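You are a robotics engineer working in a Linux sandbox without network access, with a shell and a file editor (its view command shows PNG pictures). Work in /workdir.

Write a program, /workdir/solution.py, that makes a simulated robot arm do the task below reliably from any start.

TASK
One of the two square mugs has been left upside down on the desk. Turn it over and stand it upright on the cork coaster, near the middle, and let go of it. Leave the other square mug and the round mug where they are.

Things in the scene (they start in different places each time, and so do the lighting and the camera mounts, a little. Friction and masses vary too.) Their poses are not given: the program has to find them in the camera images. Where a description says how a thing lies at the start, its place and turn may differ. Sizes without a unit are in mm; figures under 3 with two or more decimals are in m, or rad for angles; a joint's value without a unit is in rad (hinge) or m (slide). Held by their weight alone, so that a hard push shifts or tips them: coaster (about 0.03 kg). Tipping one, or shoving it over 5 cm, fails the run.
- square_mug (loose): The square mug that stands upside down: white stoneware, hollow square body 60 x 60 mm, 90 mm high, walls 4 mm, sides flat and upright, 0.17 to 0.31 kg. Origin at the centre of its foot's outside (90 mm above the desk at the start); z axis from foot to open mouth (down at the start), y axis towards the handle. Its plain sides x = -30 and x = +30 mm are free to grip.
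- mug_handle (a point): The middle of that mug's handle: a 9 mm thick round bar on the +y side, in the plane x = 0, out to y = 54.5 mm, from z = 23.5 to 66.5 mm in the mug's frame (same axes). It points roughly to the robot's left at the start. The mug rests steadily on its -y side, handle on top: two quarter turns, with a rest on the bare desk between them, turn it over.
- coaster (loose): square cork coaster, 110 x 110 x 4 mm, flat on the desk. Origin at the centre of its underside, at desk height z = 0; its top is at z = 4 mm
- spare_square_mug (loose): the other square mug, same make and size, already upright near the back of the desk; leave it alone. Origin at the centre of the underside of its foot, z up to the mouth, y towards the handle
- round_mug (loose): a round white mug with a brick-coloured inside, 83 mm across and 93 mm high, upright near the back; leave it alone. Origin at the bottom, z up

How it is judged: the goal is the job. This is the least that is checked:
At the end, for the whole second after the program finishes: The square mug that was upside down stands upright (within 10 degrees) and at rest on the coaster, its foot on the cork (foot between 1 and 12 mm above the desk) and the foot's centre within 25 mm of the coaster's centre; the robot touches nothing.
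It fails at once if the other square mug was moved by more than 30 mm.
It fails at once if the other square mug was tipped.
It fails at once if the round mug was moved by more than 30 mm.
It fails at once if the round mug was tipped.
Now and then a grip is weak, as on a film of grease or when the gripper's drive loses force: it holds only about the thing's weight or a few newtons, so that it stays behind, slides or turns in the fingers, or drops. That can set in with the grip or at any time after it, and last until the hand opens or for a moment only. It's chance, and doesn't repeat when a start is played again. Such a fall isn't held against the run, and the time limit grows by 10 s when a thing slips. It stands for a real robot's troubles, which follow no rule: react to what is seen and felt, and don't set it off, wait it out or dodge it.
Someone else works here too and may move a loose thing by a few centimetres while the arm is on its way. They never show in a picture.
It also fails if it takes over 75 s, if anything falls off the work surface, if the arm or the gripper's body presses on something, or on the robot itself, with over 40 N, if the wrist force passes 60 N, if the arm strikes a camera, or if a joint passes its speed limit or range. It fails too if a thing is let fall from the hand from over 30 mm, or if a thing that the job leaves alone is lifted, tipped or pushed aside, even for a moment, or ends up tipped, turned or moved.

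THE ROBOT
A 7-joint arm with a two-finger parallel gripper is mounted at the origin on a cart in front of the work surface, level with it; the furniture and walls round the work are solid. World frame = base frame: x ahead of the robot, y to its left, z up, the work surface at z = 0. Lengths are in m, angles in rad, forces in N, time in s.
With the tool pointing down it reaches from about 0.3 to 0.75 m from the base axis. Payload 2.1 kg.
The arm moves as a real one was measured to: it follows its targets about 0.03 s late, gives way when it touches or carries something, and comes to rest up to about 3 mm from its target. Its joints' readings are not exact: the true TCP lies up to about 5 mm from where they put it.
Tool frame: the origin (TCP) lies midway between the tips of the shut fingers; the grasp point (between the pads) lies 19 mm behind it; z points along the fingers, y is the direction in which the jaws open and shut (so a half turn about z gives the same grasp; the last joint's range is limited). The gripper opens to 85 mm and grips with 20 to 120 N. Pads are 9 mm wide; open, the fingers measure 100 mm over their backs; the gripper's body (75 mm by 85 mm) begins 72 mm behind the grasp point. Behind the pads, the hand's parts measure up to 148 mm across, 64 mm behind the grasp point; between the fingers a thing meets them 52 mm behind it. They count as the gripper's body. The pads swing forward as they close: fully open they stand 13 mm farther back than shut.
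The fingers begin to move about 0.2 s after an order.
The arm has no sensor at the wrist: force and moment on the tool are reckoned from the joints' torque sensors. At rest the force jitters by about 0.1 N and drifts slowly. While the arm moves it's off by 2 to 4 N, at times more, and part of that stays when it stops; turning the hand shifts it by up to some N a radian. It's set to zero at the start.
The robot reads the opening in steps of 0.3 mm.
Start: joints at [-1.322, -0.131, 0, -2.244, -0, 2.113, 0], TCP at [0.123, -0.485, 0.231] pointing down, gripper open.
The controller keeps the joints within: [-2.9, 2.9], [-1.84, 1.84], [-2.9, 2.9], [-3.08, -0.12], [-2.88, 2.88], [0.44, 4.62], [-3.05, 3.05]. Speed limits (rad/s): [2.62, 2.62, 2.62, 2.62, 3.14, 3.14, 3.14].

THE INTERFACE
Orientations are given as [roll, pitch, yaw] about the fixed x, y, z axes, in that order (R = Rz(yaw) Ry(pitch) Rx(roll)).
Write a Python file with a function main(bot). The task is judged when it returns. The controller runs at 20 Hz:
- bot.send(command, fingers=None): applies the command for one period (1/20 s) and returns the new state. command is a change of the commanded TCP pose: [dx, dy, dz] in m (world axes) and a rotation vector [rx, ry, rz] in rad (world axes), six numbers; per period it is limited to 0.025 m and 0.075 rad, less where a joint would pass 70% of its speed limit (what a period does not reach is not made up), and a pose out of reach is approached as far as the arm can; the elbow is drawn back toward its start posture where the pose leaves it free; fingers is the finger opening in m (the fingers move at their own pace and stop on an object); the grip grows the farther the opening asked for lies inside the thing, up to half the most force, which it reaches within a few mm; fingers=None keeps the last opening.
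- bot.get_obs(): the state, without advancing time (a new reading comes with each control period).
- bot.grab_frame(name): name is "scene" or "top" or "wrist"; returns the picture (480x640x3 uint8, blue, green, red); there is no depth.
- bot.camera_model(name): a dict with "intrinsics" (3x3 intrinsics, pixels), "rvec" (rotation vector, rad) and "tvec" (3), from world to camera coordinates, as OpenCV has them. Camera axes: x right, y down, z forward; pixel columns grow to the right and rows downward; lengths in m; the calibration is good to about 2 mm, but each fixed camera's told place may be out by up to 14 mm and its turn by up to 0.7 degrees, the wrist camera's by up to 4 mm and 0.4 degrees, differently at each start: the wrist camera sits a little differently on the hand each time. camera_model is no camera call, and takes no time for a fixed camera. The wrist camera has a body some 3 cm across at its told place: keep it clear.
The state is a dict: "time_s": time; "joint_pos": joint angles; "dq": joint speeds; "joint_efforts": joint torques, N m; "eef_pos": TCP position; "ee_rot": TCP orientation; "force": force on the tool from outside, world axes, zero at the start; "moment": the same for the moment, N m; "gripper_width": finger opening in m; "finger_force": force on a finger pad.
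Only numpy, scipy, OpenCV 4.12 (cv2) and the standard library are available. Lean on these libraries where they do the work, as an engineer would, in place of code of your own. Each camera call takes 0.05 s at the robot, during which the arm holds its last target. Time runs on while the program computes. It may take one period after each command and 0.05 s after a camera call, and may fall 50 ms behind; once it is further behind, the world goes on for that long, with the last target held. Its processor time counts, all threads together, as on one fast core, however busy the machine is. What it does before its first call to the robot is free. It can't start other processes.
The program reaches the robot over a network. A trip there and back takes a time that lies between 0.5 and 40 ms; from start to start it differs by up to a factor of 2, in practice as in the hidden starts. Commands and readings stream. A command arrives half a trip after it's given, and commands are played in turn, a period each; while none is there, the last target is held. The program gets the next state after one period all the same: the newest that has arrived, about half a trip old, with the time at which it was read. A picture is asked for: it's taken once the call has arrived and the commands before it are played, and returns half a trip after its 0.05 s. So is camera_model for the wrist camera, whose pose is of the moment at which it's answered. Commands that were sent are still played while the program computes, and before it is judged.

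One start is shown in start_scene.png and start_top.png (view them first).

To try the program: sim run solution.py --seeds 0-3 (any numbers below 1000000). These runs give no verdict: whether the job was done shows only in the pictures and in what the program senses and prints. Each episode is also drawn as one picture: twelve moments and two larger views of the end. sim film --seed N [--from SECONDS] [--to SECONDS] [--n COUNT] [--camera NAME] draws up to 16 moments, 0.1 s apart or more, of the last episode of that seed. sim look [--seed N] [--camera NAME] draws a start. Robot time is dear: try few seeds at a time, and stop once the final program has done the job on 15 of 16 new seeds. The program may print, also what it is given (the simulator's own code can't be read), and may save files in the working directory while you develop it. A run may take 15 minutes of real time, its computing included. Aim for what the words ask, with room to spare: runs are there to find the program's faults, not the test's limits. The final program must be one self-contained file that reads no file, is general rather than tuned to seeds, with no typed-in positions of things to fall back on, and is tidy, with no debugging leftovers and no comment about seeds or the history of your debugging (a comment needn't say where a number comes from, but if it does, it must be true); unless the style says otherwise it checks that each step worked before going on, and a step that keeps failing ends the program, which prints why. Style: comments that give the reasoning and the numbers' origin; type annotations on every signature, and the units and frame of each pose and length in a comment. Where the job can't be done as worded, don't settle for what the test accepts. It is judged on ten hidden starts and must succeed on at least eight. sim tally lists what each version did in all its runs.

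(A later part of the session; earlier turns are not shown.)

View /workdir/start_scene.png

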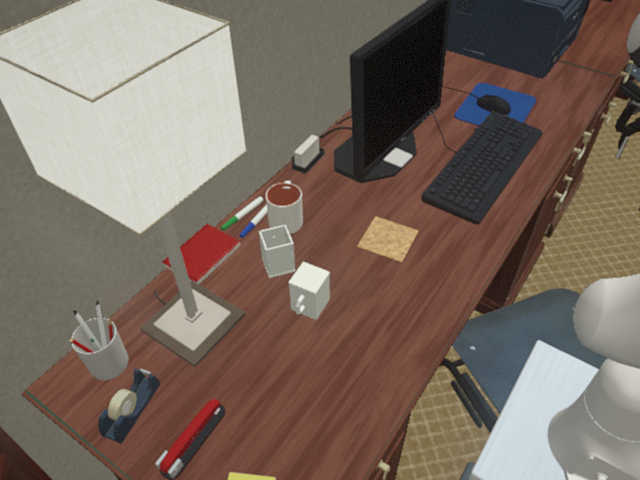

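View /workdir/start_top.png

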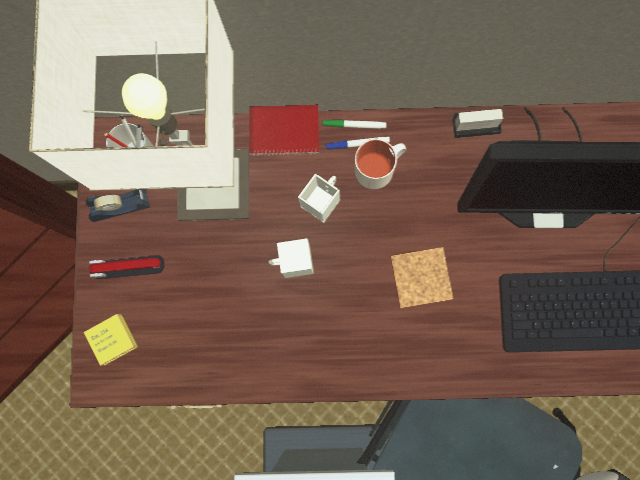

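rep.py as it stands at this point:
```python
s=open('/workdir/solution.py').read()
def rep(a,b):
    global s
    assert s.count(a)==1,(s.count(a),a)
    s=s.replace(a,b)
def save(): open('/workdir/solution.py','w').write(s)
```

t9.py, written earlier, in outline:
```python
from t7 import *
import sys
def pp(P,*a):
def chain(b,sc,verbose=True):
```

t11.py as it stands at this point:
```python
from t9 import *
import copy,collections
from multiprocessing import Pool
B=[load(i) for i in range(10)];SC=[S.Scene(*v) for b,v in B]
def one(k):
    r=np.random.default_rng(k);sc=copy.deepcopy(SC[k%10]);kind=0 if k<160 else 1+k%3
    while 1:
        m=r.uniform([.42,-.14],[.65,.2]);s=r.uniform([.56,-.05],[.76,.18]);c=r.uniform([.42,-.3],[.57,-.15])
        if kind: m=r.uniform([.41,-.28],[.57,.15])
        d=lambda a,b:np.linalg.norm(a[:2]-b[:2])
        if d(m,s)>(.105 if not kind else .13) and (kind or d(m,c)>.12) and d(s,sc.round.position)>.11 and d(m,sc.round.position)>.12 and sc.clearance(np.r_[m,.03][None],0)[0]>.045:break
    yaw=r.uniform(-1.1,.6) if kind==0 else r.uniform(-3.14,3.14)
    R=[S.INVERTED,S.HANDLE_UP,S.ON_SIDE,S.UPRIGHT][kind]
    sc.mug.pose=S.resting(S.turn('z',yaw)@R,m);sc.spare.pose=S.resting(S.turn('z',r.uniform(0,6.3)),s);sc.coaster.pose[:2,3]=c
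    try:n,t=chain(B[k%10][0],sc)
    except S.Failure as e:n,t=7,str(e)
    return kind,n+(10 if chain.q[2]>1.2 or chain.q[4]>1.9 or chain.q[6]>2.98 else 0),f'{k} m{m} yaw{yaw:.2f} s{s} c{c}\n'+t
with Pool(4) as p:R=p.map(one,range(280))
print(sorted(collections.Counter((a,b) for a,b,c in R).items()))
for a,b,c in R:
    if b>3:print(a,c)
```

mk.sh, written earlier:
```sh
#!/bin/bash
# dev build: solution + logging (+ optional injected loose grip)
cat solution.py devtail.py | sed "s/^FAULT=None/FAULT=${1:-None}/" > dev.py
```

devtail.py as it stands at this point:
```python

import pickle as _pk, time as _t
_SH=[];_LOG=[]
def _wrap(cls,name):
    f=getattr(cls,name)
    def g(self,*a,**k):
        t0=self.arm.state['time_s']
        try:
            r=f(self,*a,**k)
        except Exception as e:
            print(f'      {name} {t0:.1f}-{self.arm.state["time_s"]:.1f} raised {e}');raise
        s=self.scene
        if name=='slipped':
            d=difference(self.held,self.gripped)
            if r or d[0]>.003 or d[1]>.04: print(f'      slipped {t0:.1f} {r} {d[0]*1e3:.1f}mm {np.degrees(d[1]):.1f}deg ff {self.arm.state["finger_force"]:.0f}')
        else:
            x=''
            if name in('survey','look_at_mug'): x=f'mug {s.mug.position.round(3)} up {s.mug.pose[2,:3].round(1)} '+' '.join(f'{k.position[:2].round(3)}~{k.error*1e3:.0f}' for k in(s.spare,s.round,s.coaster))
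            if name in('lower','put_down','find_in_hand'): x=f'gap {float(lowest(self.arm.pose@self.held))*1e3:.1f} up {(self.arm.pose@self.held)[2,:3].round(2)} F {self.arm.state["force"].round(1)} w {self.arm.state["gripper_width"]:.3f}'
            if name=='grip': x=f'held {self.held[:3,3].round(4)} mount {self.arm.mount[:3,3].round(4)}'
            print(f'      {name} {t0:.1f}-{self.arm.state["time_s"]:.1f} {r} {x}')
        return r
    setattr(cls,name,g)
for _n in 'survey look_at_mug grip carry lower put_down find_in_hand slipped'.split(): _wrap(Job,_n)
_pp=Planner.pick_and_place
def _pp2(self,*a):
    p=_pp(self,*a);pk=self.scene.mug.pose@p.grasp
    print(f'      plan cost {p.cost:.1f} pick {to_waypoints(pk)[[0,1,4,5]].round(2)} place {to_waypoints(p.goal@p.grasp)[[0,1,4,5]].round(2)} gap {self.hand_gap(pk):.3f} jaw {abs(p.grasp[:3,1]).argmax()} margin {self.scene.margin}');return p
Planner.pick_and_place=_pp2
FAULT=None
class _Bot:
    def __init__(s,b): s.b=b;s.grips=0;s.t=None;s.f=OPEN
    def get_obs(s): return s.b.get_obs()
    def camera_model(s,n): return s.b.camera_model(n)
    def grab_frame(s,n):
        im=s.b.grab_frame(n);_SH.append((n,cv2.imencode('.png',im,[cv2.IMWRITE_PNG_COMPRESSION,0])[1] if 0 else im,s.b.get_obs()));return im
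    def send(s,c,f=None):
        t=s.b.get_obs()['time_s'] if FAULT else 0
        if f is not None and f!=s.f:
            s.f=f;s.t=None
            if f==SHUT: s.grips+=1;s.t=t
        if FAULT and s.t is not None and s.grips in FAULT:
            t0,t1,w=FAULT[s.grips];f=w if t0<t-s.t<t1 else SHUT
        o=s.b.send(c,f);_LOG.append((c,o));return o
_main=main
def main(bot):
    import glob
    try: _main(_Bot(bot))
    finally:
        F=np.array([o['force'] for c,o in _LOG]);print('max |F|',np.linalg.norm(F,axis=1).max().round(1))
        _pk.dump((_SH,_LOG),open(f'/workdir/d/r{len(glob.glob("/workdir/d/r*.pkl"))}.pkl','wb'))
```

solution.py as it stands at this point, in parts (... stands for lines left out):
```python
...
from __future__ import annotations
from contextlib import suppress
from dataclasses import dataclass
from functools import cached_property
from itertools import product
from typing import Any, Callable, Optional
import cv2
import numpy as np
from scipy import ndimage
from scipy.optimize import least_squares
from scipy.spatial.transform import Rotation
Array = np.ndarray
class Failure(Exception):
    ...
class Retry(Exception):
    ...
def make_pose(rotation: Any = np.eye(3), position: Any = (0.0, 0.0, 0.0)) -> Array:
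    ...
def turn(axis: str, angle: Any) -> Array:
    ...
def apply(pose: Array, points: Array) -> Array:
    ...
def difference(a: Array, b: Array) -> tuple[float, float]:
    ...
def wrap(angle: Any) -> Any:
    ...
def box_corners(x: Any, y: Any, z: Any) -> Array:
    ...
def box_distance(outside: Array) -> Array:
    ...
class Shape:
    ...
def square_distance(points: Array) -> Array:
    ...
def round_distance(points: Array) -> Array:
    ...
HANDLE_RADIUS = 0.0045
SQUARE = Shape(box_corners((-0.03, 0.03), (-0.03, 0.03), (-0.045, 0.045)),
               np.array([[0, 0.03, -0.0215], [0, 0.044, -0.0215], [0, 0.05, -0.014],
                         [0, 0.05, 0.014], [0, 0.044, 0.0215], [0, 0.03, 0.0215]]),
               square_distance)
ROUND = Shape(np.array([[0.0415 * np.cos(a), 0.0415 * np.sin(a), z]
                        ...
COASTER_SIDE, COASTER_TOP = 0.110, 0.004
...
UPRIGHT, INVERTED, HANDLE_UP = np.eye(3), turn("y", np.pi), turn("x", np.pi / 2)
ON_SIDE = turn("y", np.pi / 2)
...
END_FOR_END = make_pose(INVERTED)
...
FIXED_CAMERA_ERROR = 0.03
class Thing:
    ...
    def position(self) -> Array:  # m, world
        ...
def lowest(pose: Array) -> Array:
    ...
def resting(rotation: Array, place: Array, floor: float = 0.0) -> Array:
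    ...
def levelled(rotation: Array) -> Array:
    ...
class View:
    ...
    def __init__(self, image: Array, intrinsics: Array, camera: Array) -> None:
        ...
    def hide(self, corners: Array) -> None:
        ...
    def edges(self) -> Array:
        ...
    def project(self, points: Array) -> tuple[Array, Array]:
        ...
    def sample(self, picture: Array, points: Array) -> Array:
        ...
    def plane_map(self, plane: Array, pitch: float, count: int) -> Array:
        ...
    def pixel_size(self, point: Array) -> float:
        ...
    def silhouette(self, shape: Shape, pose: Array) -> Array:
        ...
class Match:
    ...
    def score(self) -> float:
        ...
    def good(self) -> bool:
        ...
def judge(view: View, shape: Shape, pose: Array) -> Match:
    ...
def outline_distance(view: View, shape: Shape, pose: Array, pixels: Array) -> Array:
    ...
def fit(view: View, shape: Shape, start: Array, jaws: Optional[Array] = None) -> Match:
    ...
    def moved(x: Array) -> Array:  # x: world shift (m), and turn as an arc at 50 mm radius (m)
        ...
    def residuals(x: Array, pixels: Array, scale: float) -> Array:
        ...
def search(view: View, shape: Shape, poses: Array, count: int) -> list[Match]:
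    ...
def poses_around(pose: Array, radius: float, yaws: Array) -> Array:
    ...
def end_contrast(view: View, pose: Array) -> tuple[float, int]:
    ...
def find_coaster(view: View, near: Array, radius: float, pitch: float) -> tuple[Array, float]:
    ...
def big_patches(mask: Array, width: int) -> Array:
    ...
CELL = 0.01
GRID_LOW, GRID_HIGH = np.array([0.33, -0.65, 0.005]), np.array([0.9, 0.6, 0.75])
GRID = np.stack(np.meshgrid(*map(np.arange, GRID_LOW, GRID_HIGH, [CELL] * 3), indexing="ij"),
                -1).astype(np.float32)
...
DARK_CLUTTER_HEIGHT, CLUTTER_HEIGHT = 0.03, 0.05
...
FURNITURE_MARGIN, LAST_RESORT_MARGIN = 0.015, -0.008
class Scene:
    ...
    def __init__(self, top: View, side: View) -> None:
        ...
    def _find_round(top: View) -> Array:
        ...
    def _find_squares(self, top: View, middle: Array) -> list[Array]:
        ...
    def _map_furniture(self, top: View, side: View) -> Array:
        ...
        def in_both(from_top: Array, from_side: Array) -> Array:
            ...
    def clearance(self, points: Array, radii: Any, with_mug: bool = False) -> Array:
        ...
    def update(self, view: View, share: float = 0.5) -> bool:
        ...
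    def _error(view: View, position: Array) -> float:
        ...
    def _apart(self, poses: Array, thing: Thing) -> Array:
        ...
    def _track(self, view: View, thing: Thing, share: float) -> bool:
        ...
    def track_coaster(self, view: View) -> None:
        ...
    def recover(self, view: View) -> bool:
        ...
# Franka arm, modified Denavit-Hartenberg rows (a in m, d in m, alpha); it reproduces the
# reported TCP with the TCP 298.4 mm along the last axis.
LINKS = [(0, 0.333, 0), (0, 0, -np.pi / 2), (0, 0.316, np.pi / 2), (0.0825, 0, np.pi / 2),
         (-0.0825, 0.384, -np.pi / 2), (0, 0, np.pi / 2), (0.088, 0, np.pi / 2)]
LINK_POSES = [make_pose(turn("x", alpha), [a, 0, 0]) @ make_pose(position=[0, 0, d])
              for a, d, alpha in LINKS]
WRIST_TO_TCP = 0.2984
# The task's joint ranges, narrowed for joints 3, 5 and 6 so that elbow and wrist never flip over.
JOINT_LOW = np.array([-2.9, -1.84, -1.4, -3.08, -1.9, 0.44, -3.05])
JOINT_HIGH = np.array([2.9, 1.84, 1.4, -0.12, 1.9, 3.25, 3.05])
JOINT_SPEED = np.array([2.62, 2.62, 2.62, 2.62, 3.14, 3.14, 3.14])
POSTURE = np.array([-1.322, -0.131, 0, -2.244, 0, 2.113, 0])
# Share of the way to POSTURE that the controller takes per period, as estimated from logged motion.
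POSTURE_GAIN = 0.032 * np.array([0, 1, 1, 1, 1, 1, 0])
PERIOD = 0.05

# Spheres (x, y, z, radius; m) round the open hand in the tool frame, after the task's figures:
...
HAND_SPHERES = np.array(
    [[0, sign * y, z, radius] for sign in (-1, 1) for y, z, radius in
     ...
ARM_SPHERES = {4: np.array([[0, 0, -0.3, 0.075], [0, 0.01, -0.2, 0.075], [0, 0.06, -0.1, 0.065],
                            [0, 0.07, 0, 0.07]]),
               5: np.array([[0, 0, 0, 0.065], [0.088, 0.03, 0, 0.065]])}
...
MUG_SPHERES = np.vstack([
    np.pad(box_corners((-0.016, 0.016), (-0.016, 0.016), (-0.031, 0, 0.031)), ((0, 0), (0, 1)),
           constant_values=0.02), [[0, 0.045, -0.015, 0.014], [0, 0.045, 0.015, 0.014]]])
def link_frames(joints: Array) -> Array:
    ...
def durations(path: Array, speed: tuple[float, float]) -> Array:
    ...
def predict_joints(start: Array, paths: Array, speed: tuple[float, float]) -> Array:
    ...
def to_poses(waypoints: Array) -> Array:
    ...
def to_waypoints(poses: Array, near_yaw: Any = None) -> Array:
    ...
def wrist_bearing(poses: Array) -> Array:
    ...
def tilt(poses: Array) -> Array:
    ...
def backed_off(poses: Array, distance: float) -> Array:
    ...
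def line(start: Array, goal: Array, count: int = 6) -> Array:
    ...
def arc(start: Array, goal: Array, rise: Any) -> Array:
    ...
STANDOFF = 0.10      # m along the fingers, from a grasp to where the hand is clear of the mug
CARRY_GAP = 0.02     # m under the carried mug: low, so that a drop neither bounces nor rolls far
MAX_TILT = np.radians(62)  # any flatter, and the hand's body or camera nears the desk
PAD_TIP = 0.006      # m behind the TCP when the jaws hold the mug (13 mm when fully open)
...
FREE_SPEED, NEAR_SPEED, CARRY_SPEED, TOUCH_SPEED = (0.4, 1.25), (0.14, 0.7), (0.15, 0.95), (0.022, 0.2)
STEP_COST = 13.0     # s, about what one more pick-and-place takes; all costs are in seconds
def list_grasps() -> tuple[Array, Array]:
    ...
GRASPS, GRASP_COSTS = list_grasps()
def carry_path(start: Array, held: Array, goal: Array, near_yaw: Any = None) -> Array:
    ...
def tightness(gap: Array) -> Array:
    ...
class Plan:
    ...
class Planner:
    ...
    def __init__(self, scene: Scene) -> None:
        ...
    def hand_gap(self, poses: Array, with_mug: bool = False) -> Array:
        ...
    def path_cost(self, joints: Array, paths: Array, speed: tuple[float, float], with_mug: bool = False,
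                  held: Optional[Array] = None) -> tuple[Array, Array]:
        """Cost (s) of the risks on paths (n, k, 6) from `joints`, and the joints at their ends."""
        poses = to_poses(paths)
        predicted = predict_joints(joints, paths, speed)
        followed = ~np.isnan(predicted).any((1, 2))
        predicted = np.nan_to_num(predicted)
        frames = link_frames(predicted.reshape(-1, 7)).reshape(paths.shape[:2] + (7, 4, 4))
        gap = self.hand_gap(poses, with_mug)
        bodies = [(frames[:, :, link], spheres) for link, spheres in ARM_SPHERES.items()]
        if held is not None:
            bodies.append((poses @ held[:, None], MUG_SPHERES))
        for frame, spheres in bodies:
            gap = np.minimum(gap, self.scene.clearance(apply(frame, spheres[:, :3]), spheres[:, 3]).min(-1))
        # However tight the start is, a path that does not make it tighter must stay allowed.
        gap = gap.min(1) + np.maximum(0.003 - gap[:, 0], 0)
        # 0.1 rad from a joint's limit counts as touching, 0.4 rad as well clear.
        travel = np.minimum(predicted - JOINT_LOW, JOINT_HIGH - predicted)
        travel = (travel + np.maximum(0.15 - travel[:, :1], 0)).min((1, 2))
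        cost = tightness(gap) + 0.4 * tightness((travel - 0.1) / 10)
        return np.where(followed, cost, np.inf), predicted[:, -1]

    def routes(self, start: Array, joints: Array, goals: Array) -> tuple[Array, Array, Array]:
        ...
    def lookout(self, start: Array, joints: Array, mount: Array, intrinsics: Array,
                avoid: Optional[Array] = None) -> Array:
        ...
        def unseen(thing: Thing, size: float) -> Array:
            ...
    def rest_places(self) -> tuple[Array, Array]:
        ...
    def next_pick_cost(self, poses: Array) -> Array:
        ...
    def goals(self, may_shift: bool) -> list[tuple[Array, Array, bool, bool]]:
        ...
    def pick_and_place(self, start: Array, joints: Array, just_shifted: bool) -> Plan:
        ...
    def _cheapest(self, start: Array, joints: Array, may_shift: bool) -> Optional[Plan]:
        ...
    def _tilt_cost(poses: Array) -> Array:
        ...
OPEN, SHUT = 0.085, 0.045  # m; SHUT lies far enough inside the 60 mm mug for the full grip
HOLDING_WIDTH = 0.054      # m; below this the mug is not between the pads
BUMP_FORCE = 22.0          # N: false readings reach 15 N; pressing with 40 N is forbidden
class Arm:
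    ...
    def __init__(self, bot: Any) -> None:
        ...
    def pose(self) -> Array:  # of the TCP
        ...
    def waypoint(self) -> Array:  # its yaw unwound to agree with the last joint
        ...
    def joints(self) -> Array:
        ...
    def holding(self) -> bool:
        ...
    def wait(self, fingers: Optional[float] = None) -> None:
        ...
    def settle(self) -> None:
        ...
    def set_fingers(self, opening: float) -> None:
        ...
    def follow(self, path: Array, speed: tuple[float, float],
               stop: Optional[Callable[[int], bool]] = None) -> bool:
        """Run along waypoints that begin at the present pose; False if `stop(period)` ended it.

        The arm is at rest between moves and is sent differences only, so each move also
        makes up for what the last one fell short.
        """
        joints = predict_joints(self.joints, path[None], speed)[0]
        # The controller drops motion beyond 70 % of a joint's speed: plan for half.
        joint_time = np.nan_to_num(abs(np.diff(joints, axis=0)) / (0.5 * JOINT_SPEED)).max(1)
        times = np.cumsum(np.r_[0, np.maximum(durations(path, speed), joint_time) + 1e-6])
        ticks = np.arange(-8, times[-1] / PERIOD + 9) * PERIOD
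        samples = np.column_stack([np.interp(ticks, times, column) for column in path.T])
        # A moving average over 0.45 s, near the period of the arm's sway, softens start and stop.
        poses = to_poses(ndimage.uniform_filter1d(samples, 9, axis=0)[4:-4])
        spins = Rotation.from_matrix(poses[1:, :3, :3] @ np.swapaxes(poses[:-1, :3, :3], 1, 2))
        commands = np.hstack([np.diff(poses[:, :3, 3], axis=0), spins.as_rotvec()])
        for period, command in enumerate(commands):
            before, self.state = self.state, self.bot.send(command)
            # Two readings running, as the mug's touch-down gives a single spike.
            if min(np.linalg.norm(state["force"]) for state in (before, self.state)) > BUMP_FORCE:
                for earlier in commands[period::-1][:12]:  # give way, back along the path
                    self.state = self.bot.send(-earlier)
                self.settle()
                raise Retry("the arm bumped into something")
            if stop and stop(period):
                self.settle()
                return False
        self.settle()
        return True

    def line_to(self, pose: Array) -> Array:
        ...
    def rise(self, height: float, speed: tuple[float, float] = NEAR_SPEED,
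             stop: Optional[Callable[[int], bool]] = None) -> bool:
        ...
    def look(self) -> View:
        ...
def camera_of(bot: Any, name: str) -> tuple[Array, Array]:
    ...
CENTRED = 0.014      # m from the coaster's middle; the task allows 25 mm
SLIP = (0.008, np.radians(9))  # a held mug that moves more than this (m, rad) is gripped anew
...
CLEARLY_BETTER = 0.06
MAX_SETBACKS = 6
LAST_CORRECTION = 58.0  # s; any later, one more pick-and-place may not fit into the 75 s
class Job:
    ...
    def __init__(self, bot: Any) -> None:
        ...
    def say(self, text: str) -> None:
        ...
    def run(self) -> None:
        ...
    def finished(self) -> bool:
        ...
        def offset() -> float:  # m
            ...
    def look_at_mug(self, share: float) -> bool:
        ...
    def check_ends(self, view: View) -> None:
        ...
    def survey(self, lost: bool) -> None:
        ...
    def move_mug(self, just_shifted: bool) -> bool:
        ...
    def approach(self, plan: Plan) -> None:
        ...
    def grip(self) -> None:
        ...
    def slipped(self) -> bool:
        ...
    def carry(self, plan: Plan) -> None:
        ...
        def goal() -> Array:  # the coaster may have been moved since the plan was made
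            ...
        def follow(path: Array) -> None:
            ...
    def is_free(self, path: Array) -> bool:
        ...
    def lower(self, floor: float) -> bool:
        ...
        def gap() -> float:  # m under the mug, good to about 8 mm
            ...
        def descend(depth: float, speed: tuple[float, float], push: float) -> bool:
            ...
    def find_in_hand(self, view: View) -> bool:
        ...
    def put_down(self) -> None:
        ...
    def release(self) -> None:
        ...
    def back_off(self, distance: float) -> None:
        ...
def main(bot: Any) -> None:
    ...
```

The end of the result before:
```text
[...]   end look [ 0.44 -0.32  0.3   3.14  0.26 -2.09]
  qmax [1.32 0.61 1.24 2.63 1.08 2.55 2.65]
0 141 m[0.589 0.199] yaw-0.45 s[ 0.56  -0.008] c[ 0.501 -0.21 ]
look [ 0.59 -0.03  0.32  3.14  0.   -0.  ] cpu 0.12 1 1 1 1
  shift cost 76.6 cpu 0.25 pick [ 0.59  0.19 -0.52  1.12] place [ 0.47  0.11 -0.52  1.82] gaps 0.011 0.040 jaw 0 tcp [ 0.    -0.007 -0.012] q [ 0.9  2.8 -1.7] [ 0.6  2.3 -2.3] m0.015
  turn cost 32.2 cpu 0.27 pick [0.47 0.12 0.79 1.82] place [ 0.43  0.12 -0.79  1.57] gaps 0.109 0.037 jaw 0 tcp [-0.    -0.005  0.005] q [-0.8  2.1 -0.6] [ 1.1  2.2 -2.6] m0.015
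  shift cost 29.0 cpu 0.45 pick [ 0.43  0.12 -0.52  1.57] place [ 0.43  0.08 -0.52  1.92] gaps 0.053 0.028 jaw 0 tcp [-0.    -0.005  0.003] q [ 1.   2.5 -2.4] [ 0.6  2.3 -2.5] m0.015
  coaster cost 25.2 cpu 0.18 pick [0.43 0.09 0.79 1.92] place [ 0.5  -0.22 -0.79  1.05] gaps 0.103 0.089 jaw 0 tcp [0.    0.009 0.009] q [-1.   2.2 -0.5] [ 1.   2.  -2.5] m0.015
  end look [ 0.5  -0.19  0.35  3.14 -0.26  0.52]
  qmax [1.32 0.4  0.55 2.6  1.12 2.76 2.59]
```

```bash
cd /workdir; python3 - <<'E'
from rep import *
import rep as R
i=R.s.index("# The task's joint ranges, narrowed");j=R.s.index("JOINT_SPEED =")
R.s=R.s[:i]+'''JOINT_LOW = np.array([-2.9, -1.84, -2.9, -3.08, -2.88, 0.44, -3.05])
JOINT_HIGH = np.array([2.9, 1.84, 2.9, -0.12, 2.88, 4.62, 3.05])
# Beyond these sizes of joints 3, 5 and 6, elbow or wrist is on its way to flipping over.
JOINT_EASY = np.array([np.inf, np.inf, 0.9, np.inf, 1.45, 2.85, np.inf])
'''+R.s[j:]
rep('''        cost = tightness(gap) + 0.4 * tightness((travel - 0.1) / 10)
''','''        strain = np.maximum(abs(predicted) - JOINT_EASY, 0).max((1, 2))
        cost = tightness(gap) + 0.4 * tightness((travel - 0.1) / 10) + 10 * strain + 100 * strain ** 2
''')
save()
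E
cat > t17.py <<'E'
from t9 import *
b,V=load(1);sc=S.Scene(*V)
pj=S.predict_joints
def g(q,p,s):
    r=pj(q,p,s)
    if len(p)==1: print(p[0,-1],np.isnan(r).any(2).sum(),r[0,-1]); 
    if len(p)==1 and np.isnan(r).any(): print(r[0])
    return r
S.predict_joints=g
print(chain(b,sc)[1])
E
OMP_NUM_THREADS=1 python3 t17.py | head -70; OMP_NUM_THREADS=1 python3 t11.py | grep -E "^\[|qmax|^[0-9]" | cut -c1-220
```

```text
[ 0.535 -0.034  0.321  3.142  0.    -0.   ] 0 [-0.526 -0.09   0.445 -1.953  0.041  1.872 -0.095]
[ 0.458  0.229  0.126  3.142 -0.524 -1.098] 1 [-0.207  0.251  0.935 -2.214 -0.816  2.041  2.329]
[[-0.526 -0.09   0.445 -1.953  0.041  1.872 -0.095]
 [-0.512 -0.09   0.431 -1.953  0.039  1.872 -0.094]
 [-0.498 -0.089  0.418 -1.953  0.038  1.872 -0.093]
 [-0.466 -0.162  0.43  -2.091  0.07   1.996  0.047]
 [-0.433 -0.222  0.457 -2.213  0.083  2.116  0.206]
 [-0.403 -0.266  0.501 -2.315  0.075  2.227  0.389]
 [-0.384 -0.29   0.565 -2.395  0.038  2.323  0.603]
 [-0.383 -0.292  0.653 -2.447 -0.032  2.396  0.851]
 [-0.406 -0.27   0.767 -2.468 -0.139  2.434  1.133]
 [-0.455 -0.213  0.905 -2.452 -0.289  2.425  1.447]
 [-0.519 -0.092  1.061 -2.396 -0.496  2.345  1.796]
 [   nan    nan    nan    nan    nan    nan    nan]
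 [-0.325  0.305  1.066 -2.208 -0.871  2.     2.363]
 [-0.285  0.283  1.02  -2.21  -0.849  2.016  2.35 ]
 [-0.246  0.266  0.977 -2.212 -0.831  2.03   2.339]
 [-0.207  0.251  0.935 -2.214 -0.816  2.041  2.329]]
[ 0.481  0.184  0.04   3.142 -0.524 -1.098] 0 [ 0.379  0.316  0.195 -2.266 -0.847  2.319  2.336]
[ 0.43  -0.035  0.051  3.142  1.047 -1.571] 0 [-0.53   0.486 -0.041 -2.18   0.862  1.792  0.398]
[ 0.43  -0.121  0.077  3.142  1.047 -1.571] 0 [-0.832  0.537  0.125 -2.005  0.669  1.691  0.481]
[ 0.43   0.026  0.096  3.142 -0.785 -1.571] 0 [-0.218  0.238  0.682 -2.343 -0.887  1.894  2.63 ]
[ 0.43  -0.045  0.025  3.142 -0.785 -1.571] 0 [ 0.186  0.309  0.093 -2.418 -0.996  2.155  2.665]
[ 0.505 -0.208  0.064  3.142  0.785 -2.094] 0 [-0.715  0.418  0.004 -2.11   0.931  2.097  0.714]
[ 0.469 -0.27   0.115  3.142  0.785 -2.094] 0 [-0.949  0.362  0.104 -2.046  0.772  1.97   0.774]
look [ 0.53 -0.03  0.32  3.14  0.   -0.  ] cpu 0.10 1 0 0 1
  turn cost 23.4 cpu 0.21 pick [ 0.48  0.18 -0.52 -1.1 ] place [ 0.43 -0.03  1.05 -1.57] gaps 0.117 0.064 jaw 0 tcp [-0.    -0.003  0.005] q [-0.8  2.3  2.3] [0.9 1.8 0.4] m0.015
  coaster cost 4.0 cpu 0.16 pick [ 0.43 -0.04 -0.79 -1.57] place [ 0.5  -0.21  0.79 -2.09] gaps 0.067 0.104 jaw 0 tcp [-0.    -0.005 -0.005] q [-1.   2.2  2.7] [0.9 2.1 0.7] m0.015
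  end look [ 0.42 -0.3   0.3   3.14  0.26 -2.09]
  qmax [nan nan nan nan nan nan nan]
[((0, 2), 67), ((0, 3), 90), ((0, 4), 1), ((0, 12), 1), ((0, 13), 1), ((1, 1), 12), ((1, 2), 28), ((2, 1), 14), ((2, 2), 25), ((2, 3), 1), ((3, 1), 40)]
0 31 m[0.424 0.146] yaw0.02 s[0.739 0.069] c[ 0.515 -0.211]
  qmax [1.32 0.59 1.24 2.63 1.01 2.59 2.67]
0 100 m[0.602 0.17 ] yaw-0.03 s[ 0.698 -0.006] c[ 0.567 -0.257]
  qmax [2.49 1.13 2.11 2.7  1.26 3.03 2.26]
0 141 m[0.589 0.199] yaw-0.45 s[ 0.56  -0.008] c[ 0.501 -0.21 ]
  qmax [1.32 0.4  0.55 2.6  1.12 2.76 2.59]
```

```bash
cd /workdir; python3 - <<'E'
from rep import *
rep("joint_time = np.nan_to_num(abs(np.diff(joints, axis=0)) / (0.5 * JOINT_SPEED)).max(1)","joint_time = np.nan_to_num(abs(np.diff(joints, axis=0)) / (0.5 * JOINT_SPEED), nan=0.2).max(1)")
save()
t=open('devtail.py').read()
t=t.replace("print('max |F|',np.linalg.norm(F,axis=1).max().round(1))","print('max |F|',np.linalg.norm(F,axis=1).max().round(1),'qmax',abs(np.array([o['joint_pos'] for c,o in _LOG])).max(0).round(2),'file',len(glob.glob('/workdir/d/r*.pkl')))")
open('devtail.py','w').write(t)
E
./mk.sh; for s in 1-3 10-10 21-22; do sim run dev.py --seeds $s | grep -vE "look_at_mug.*True|printed|drawn|carry.*None|grip .*None"; done
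```

```text
seed 1: ran (29.73 s, 1.72 s of it while the program computed)
  peaks (forces smoothed over 0.04 s; joint_speed as a share of its limit): {'wrist_N': 6.7, 'joint_speed': 0.54}
          survey 0.0-3.6 None mug [0.495 0.165 0.045] up [-0.  0. -1.] [ 0.693 -0.016]~6 [ 0.736 -0.13 ]~7 [ 0.519 -0.239]~8
          plan cost 19.9 pick [ 0.5   0.16 -0.52 -1.11] place [ 0.47  0.05  1.05 -1.57] gap 0.116 jaw 0 margin 0.015
      3.6 s  laying the mug on its side
          slipped 10.7 False 3.4mm 0.8deg ff 72
          slipped 11.1 False 3.4mm 0.8deg ff 72
          slipped 11.6 False 3.4mm 0.8deg ff 72
          lower 11.6-13.4 True gap -3.0 up [ 0.    1.   -0.01] F [-0.6 -0.9  0.9] w 0.059
          plan cost 4.1 pick [ 0.47  0.03 -0.79 -1.57] place [ 0.52 -0.24  0.79 -2.36] gap 0.054 jaw 0 margin 0.015
     15.1 s  taking the mug to the coaster
          lower 23.6-25.3 True gap 2.4 up [0. 0. 1.] F [-3.2  0.8 -0.4] w 0.059
          survey 26.9-28.3 None mug [ 0.519 -0.241  0.045] up [0. 0. 1.] [ 0.693 -0.016]~6 [ 0.736 -0.13 ]~7 [ 0.511 -0.239]~7
     28.3 s  the mug's middle is 8 mm from the coaster's
     28.3 s  done: the mug stands upright on the coaster
    max |F| 15.9 qmax [1.32 0.55 0.77 2.46 1.12 2.53 2.62] file 9
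seed 2: ran (39.78 s, 1.29 s of it while the program computed)
  peaks (forces smoothed over 0.04 s; joint_speed as a share of its limit): {'wrist_N': 6.48, 'joint_speed': 0.57}; upsets: ['square_mug was moved 19 mm at 3.9 s']
          survey 0.0-3.1 None mug [0.57  0.034 0.046] up [-0.  0. -1.] [ 0.687 -0.021]~6 [ 0.781 -0.151]~30 [ 0.592 -0.222]~8
          plan cost 29.7 pick [ 0.57  0.04 -0.52  1.  ] place [ 0.47  0.   -0.52  1.69] gap 0.029 jaw 0 margin 0.015
      3.1 s  shifting the mug into the open
          lower 9.4-11.1 True gap 1.5 up [ 0. -0. -1.] F [-2.4 -2.   3.3] w 0.059
          plan cost 17.7 pick [ 0.47 -0.01  0.79  1.7 ] place [ 0.47 -0.08 -0.79  1.57] gap 0.117 jaw 0 margin 0.015
     12.7 s  laying the mug on its side
          lower 20.4-22.1 True gap 2.4 up [-0.  1. -0.] F [-1.7 -2.1  4.6] w 0.059
          plan cost 5.1 pick [ 0.47 -0.09  0.79  1.55] place [ 0.59 -0.22 -0.79  0.52] gap 0.069 jaw 0 margin 0.015
     23.7 s  taking the mug to the coaster
          slipped 30.3 False 5.3mm 2.2deg ff 73
          slipped 30.7 False 5.3mm 2.2deg ff 73
          slipped 31.0 False 5.3mm 2.2deg ff 73
          slipped 31.4 False 5.3mm 2.2deg ff 73
          slipped 31.9 False 5.3mm 2.2deg ff 73
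          slipped 32.3 False 5.3mm 2.2deg ff 73
          slipped 32.8 False 5.3mm 2.2deg ff 73
          lower 32.8-34.3 True gap 7.0 up [ 0. -0.  1.] F [-2.2  0.5  1.3] w 0.059
          survey 35.9-38.3 None mug [ 0.593 -0.226  0.046] up [-0.  0.  1.] [ 0.687 -0.023]~6 [ 0.758 -0.162]~7 [ 0.592 -0.225]~7
     38.3 s  the mug's middle is 1 mm from the coaster's
     38.3 s  done: the mug stands upright on the coaster
    max |F| 17.8 qmax [1.32 0.54 0.5  2.51 1.35 2.73 2.6 ] file 10
seed 3: ran (28.22 s, 1.65 s of it while the program computed)
  peaks (forces smoothed over 0.04 s; joint_speed as a share of its limit): {'wrist_N': 5.61, 'joint_speed': 0.59}; upsets: ['square_mug was moved 25 mm at 2.4 s']
          survey 0.0-3.1 None mug [ 0.468 -0.029  0.048] up [-0.  0. -1.] [ 0.742 -0.038]~7 [ 0.737 -0.162]~7 [ 0.498 -0.195]~7
          plan cost 17.3 pick [ 0.47 -0.03 -0.79 -1.68] place [ 0.43 -0.04  0.79 -1.57] gap 0.119 jaw 0 margin 0.015
      3.1 s  laying the mug on its side
          lower 11.0-12.6 True gap 0.2 up [ 0.  1. -0.] F [-0.3  0.1 -0.7] w 0.059
          plan cost 3.7 pick [ 0.43 -0.05 -0.79 -1.58] place [ 0.5  -0.19  0.79 -1.83] gap 0.066 jaw 0 margin 0.015
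     14.2 s  taking the mug to the coaster
          lower 22.2-23.9 True gap 4.3 up [ 0. -0.  1.] F [-1.3 -0.8  3.1] w 0.059
          survey 25.5-26.7 None mug [ 0.496 -0.195  0.046] up [0. 0. 1.] [ 0.737 -0.039]~8 [ 0.732 -0.16 ]~7 [ 0.496 -0.194]~7
     26.7 s  the mug's middle is 1 mm from the coaster's
     26.7 s  done: the mug stands upright on the coaster
    max |F| 7.4 qmax [1.32 0.53 0.77 2.62 0.97 2.57 2.66] file 8
3 run
seed 10: ran (29.51 s, 1.24 s of it while the program computed)
  peaks (forces smoothed over 0.04 s; joint_speed as a share of its limit): {'wrist_N': 7.58, 'joint_speed': 0.6}
          survey 0.0-2.9 None mug [0.475 0.063 0.046] up [-0.  0. -1.] [0.597 0.162]~6 [ 0.734 -0.124]~30 [ 0.439 -0.231]~7
          plan cost 24.2 pick [ 0.47  0.06 -0.52 -1.86] place [ 0.43 -0.03  1.05 -1.57] gap 0.038 jaw 0 margin 0.015
      2.9 s  laying the mug on its side
          lower 11.3-13.2 True gap -4.7 up [-0.  1. -0.] F [-1.   1.1  1.9] w 0.059
          plan cost 4.1 pick [ 0.43 -0.05 -0.79 -1.58] place [ 0.44 -0.23  0.79 -1.83] gap 0.053 jaw 0 margin 0.015
     14.9 s  taking the mug to the coaster
          lower 23.3-25.1 True gap -0.2 up [0. 0. 1.] F [-0.5  0.9  1.9] w 0.059
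          survey 26.7-28.1 None mug [ 0.439 -0.236  0.045] up [-0.  0.  1.] [0.597 0.162]~6 [ 0.734 -0.137]~8 [ 0.436 -0.233]~6
     28.1 s  the mug's middle is 4 mm from the coaster's
     28.1 s  done: the mug stands upright on the coaster
    max |F| 17.5 qmax [1.32 0.56 0.76 2.59 1.   2.59 2.67] file 11
1 run
seed 21: ran (37.75 s, 1.44 s of it while the program computed)
  peaks (forces smoothed over 0.04 s; joint_speed as a share of its limit): {'wrist_N': 9.28, 'joint_speed': 0.6}
          survey 0.0-2.8 None mug [ 0.49  -0.113  0.047] up [-0.  0. -1.] [0.698 0.023]~6 [ 0.757 -0.167]~7 [ 0.475 -0.268]~7
          plan cost 30.1 pick [ 0.49 -0.11  0.   -2.57] place [ 0.47 -0.08  0.   -1.53] gap 0.099 jaw 0 margin 0.015
      2.8 s  shifting the mug into the open
          lower 9.4-11.0 True gap 2.7 up [ 0. -0. -1.] F [-0.5  1.1  6.1] w 0.059
          plan cost 17.2 pick [ 0.47 -0.08 -0.79 -1.53] place [ 0.47 -0.08  0.79 -1.57] gap 0.123 jaw 0 margin 0.015
     12.6 s  laying the mug on its side
          lower 19.9-21.7 True gap 0.6 up [ 0.  1. -0.] F [-0.1  1.8  3.9] w 0.059
          plan cost 3.6 pick [ 0.47 -0.09 -0.79 -1.58] place [ 0.48 -0.26  0.79 -1.83] gap 0.068 jaw 0 margin 0.015
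     23.3 s  taking the mug to the coaster
          lower 31.3-33.0 True gap 4.7 up [ 0. -0.  1.] F [1.  0.4 6.5] w 0.059
          survey 34.8-36.2 None mug [ 0.476 -0.269  0.046] up [-0. -0.  1.] [0.696 0.024]~8 [ 0.756 -0.166]~8 [ 0.472 -0.269]~7
     36.2 s  the mug's middle is 4 mm from the coaster's
     36.2 s  done: the mug stands upright on the coaster
    max |F| 27.3 qmax [1.32 0.61 0.42 2.5  1.05 2.65 2.58] file 12
seed 22: ran (48.13 s, 2.53 s of it while the program computed)
  peaks (forces smoothed over 0.04 s; joint_speed as a share of its limit): {'wrist_N': 5.73, 'joint_speed': 0.57}
          survey 0.0-3.6 None mug [0.46  0.038 0.046] up [-0.  0. -1.] [0.569 0.094]~6 [ 0.723 -0.202]~7 [ 0.546 -0.178]~7
          plan cost 31.2 pick [ 0.46  0.04 -0.79  1.5 ] place [ 0.43 -0.04 -0.79  1.5 ] gap 0.024 jaw 0 margin 0.015
      3.6 s  shifting the mug into the open
          lower 10.3-11.9 True gap 1.1 up [ 0. -0. -1.] F [ 1.3 -0.5  0.7] w 0.059
          plan cost 17.9 pick [ 0.43 -0.04  0.79  1.49] place [ 0.43 -0.04 -0.79  1.57] gap 0.044 jaw 0 margin 0.015
     13.5 s  laying the mug on its side
          lower 21.5-23.1 True gap 0.7 up [-0.  1. -0.] F [1.1 0.8 1.5] w 0.059
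          plan cost 3.7 pick [ 0.43 -0.04  0.79  1.56] place [ 0.55 -0.17 -0.79  1.05] gap 0.040 jaw 0 margin 0.015
     24.7 s  taking the mug to the coaster
          slipped 29.9 False 5.5mm 4.2deg ff 38
          slipped 30.2 True 12.6mm 6.7deg ff 72
          carry 29.4-31.0 raised the mug slipped in the fingers
          find_in_hand 31.0-31.0 True gap 6.6 up [0.   0.95 0.32] F [ 1.5  0.7 -1.5] w 0.059
          find_in_hand 32.3-32.3 True gap 13.4 up [-0.  1.  0.] F [ 0.6 -1.  -2.9] w 0.059
          lower 32.3-33.6 True gap -1.0 up [-0.  1. -0.] F [ 0.7 -0.9 -0.1] w 0.059
          put_down 31.0-33.6 None gap -1.0 up [-0.  1. -0.] F [ 0.7 -0.9 -0.1] w 0.059
     35.2 s  setback: the mug slipped in the fingers
          plan cost 2.9 pick [ 0.45 -0.05  0.79  1.5 ] place [ 0.55 -0.17 -0.79  1.05] gap 0.031 jaw 0 margin 0.015
     35.2 s  taking the mug to the coaster
          lower 41.7-43.3 True gap 4.6 up [-0.  0.  1.] F [ 2.3 -0.8 -0.2] w 0.059
          survey 44.9-46.7 None mug [ 0.549 -0.18   0.046] up [-0. -0.  1.] [0.569 0.093]~7 [ 0.723 -0.201]~7 [ 0.545 -0.179]~7
     46.7 s  the mug's middle is 5 mm from the coaster's
     46.7 s  done: the mug stands upright on the coaster
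    max |F| 10.7 qmax [1.32 0.49 0.72 2.62 0.99 2.59 2.66] file 13
2 run
```

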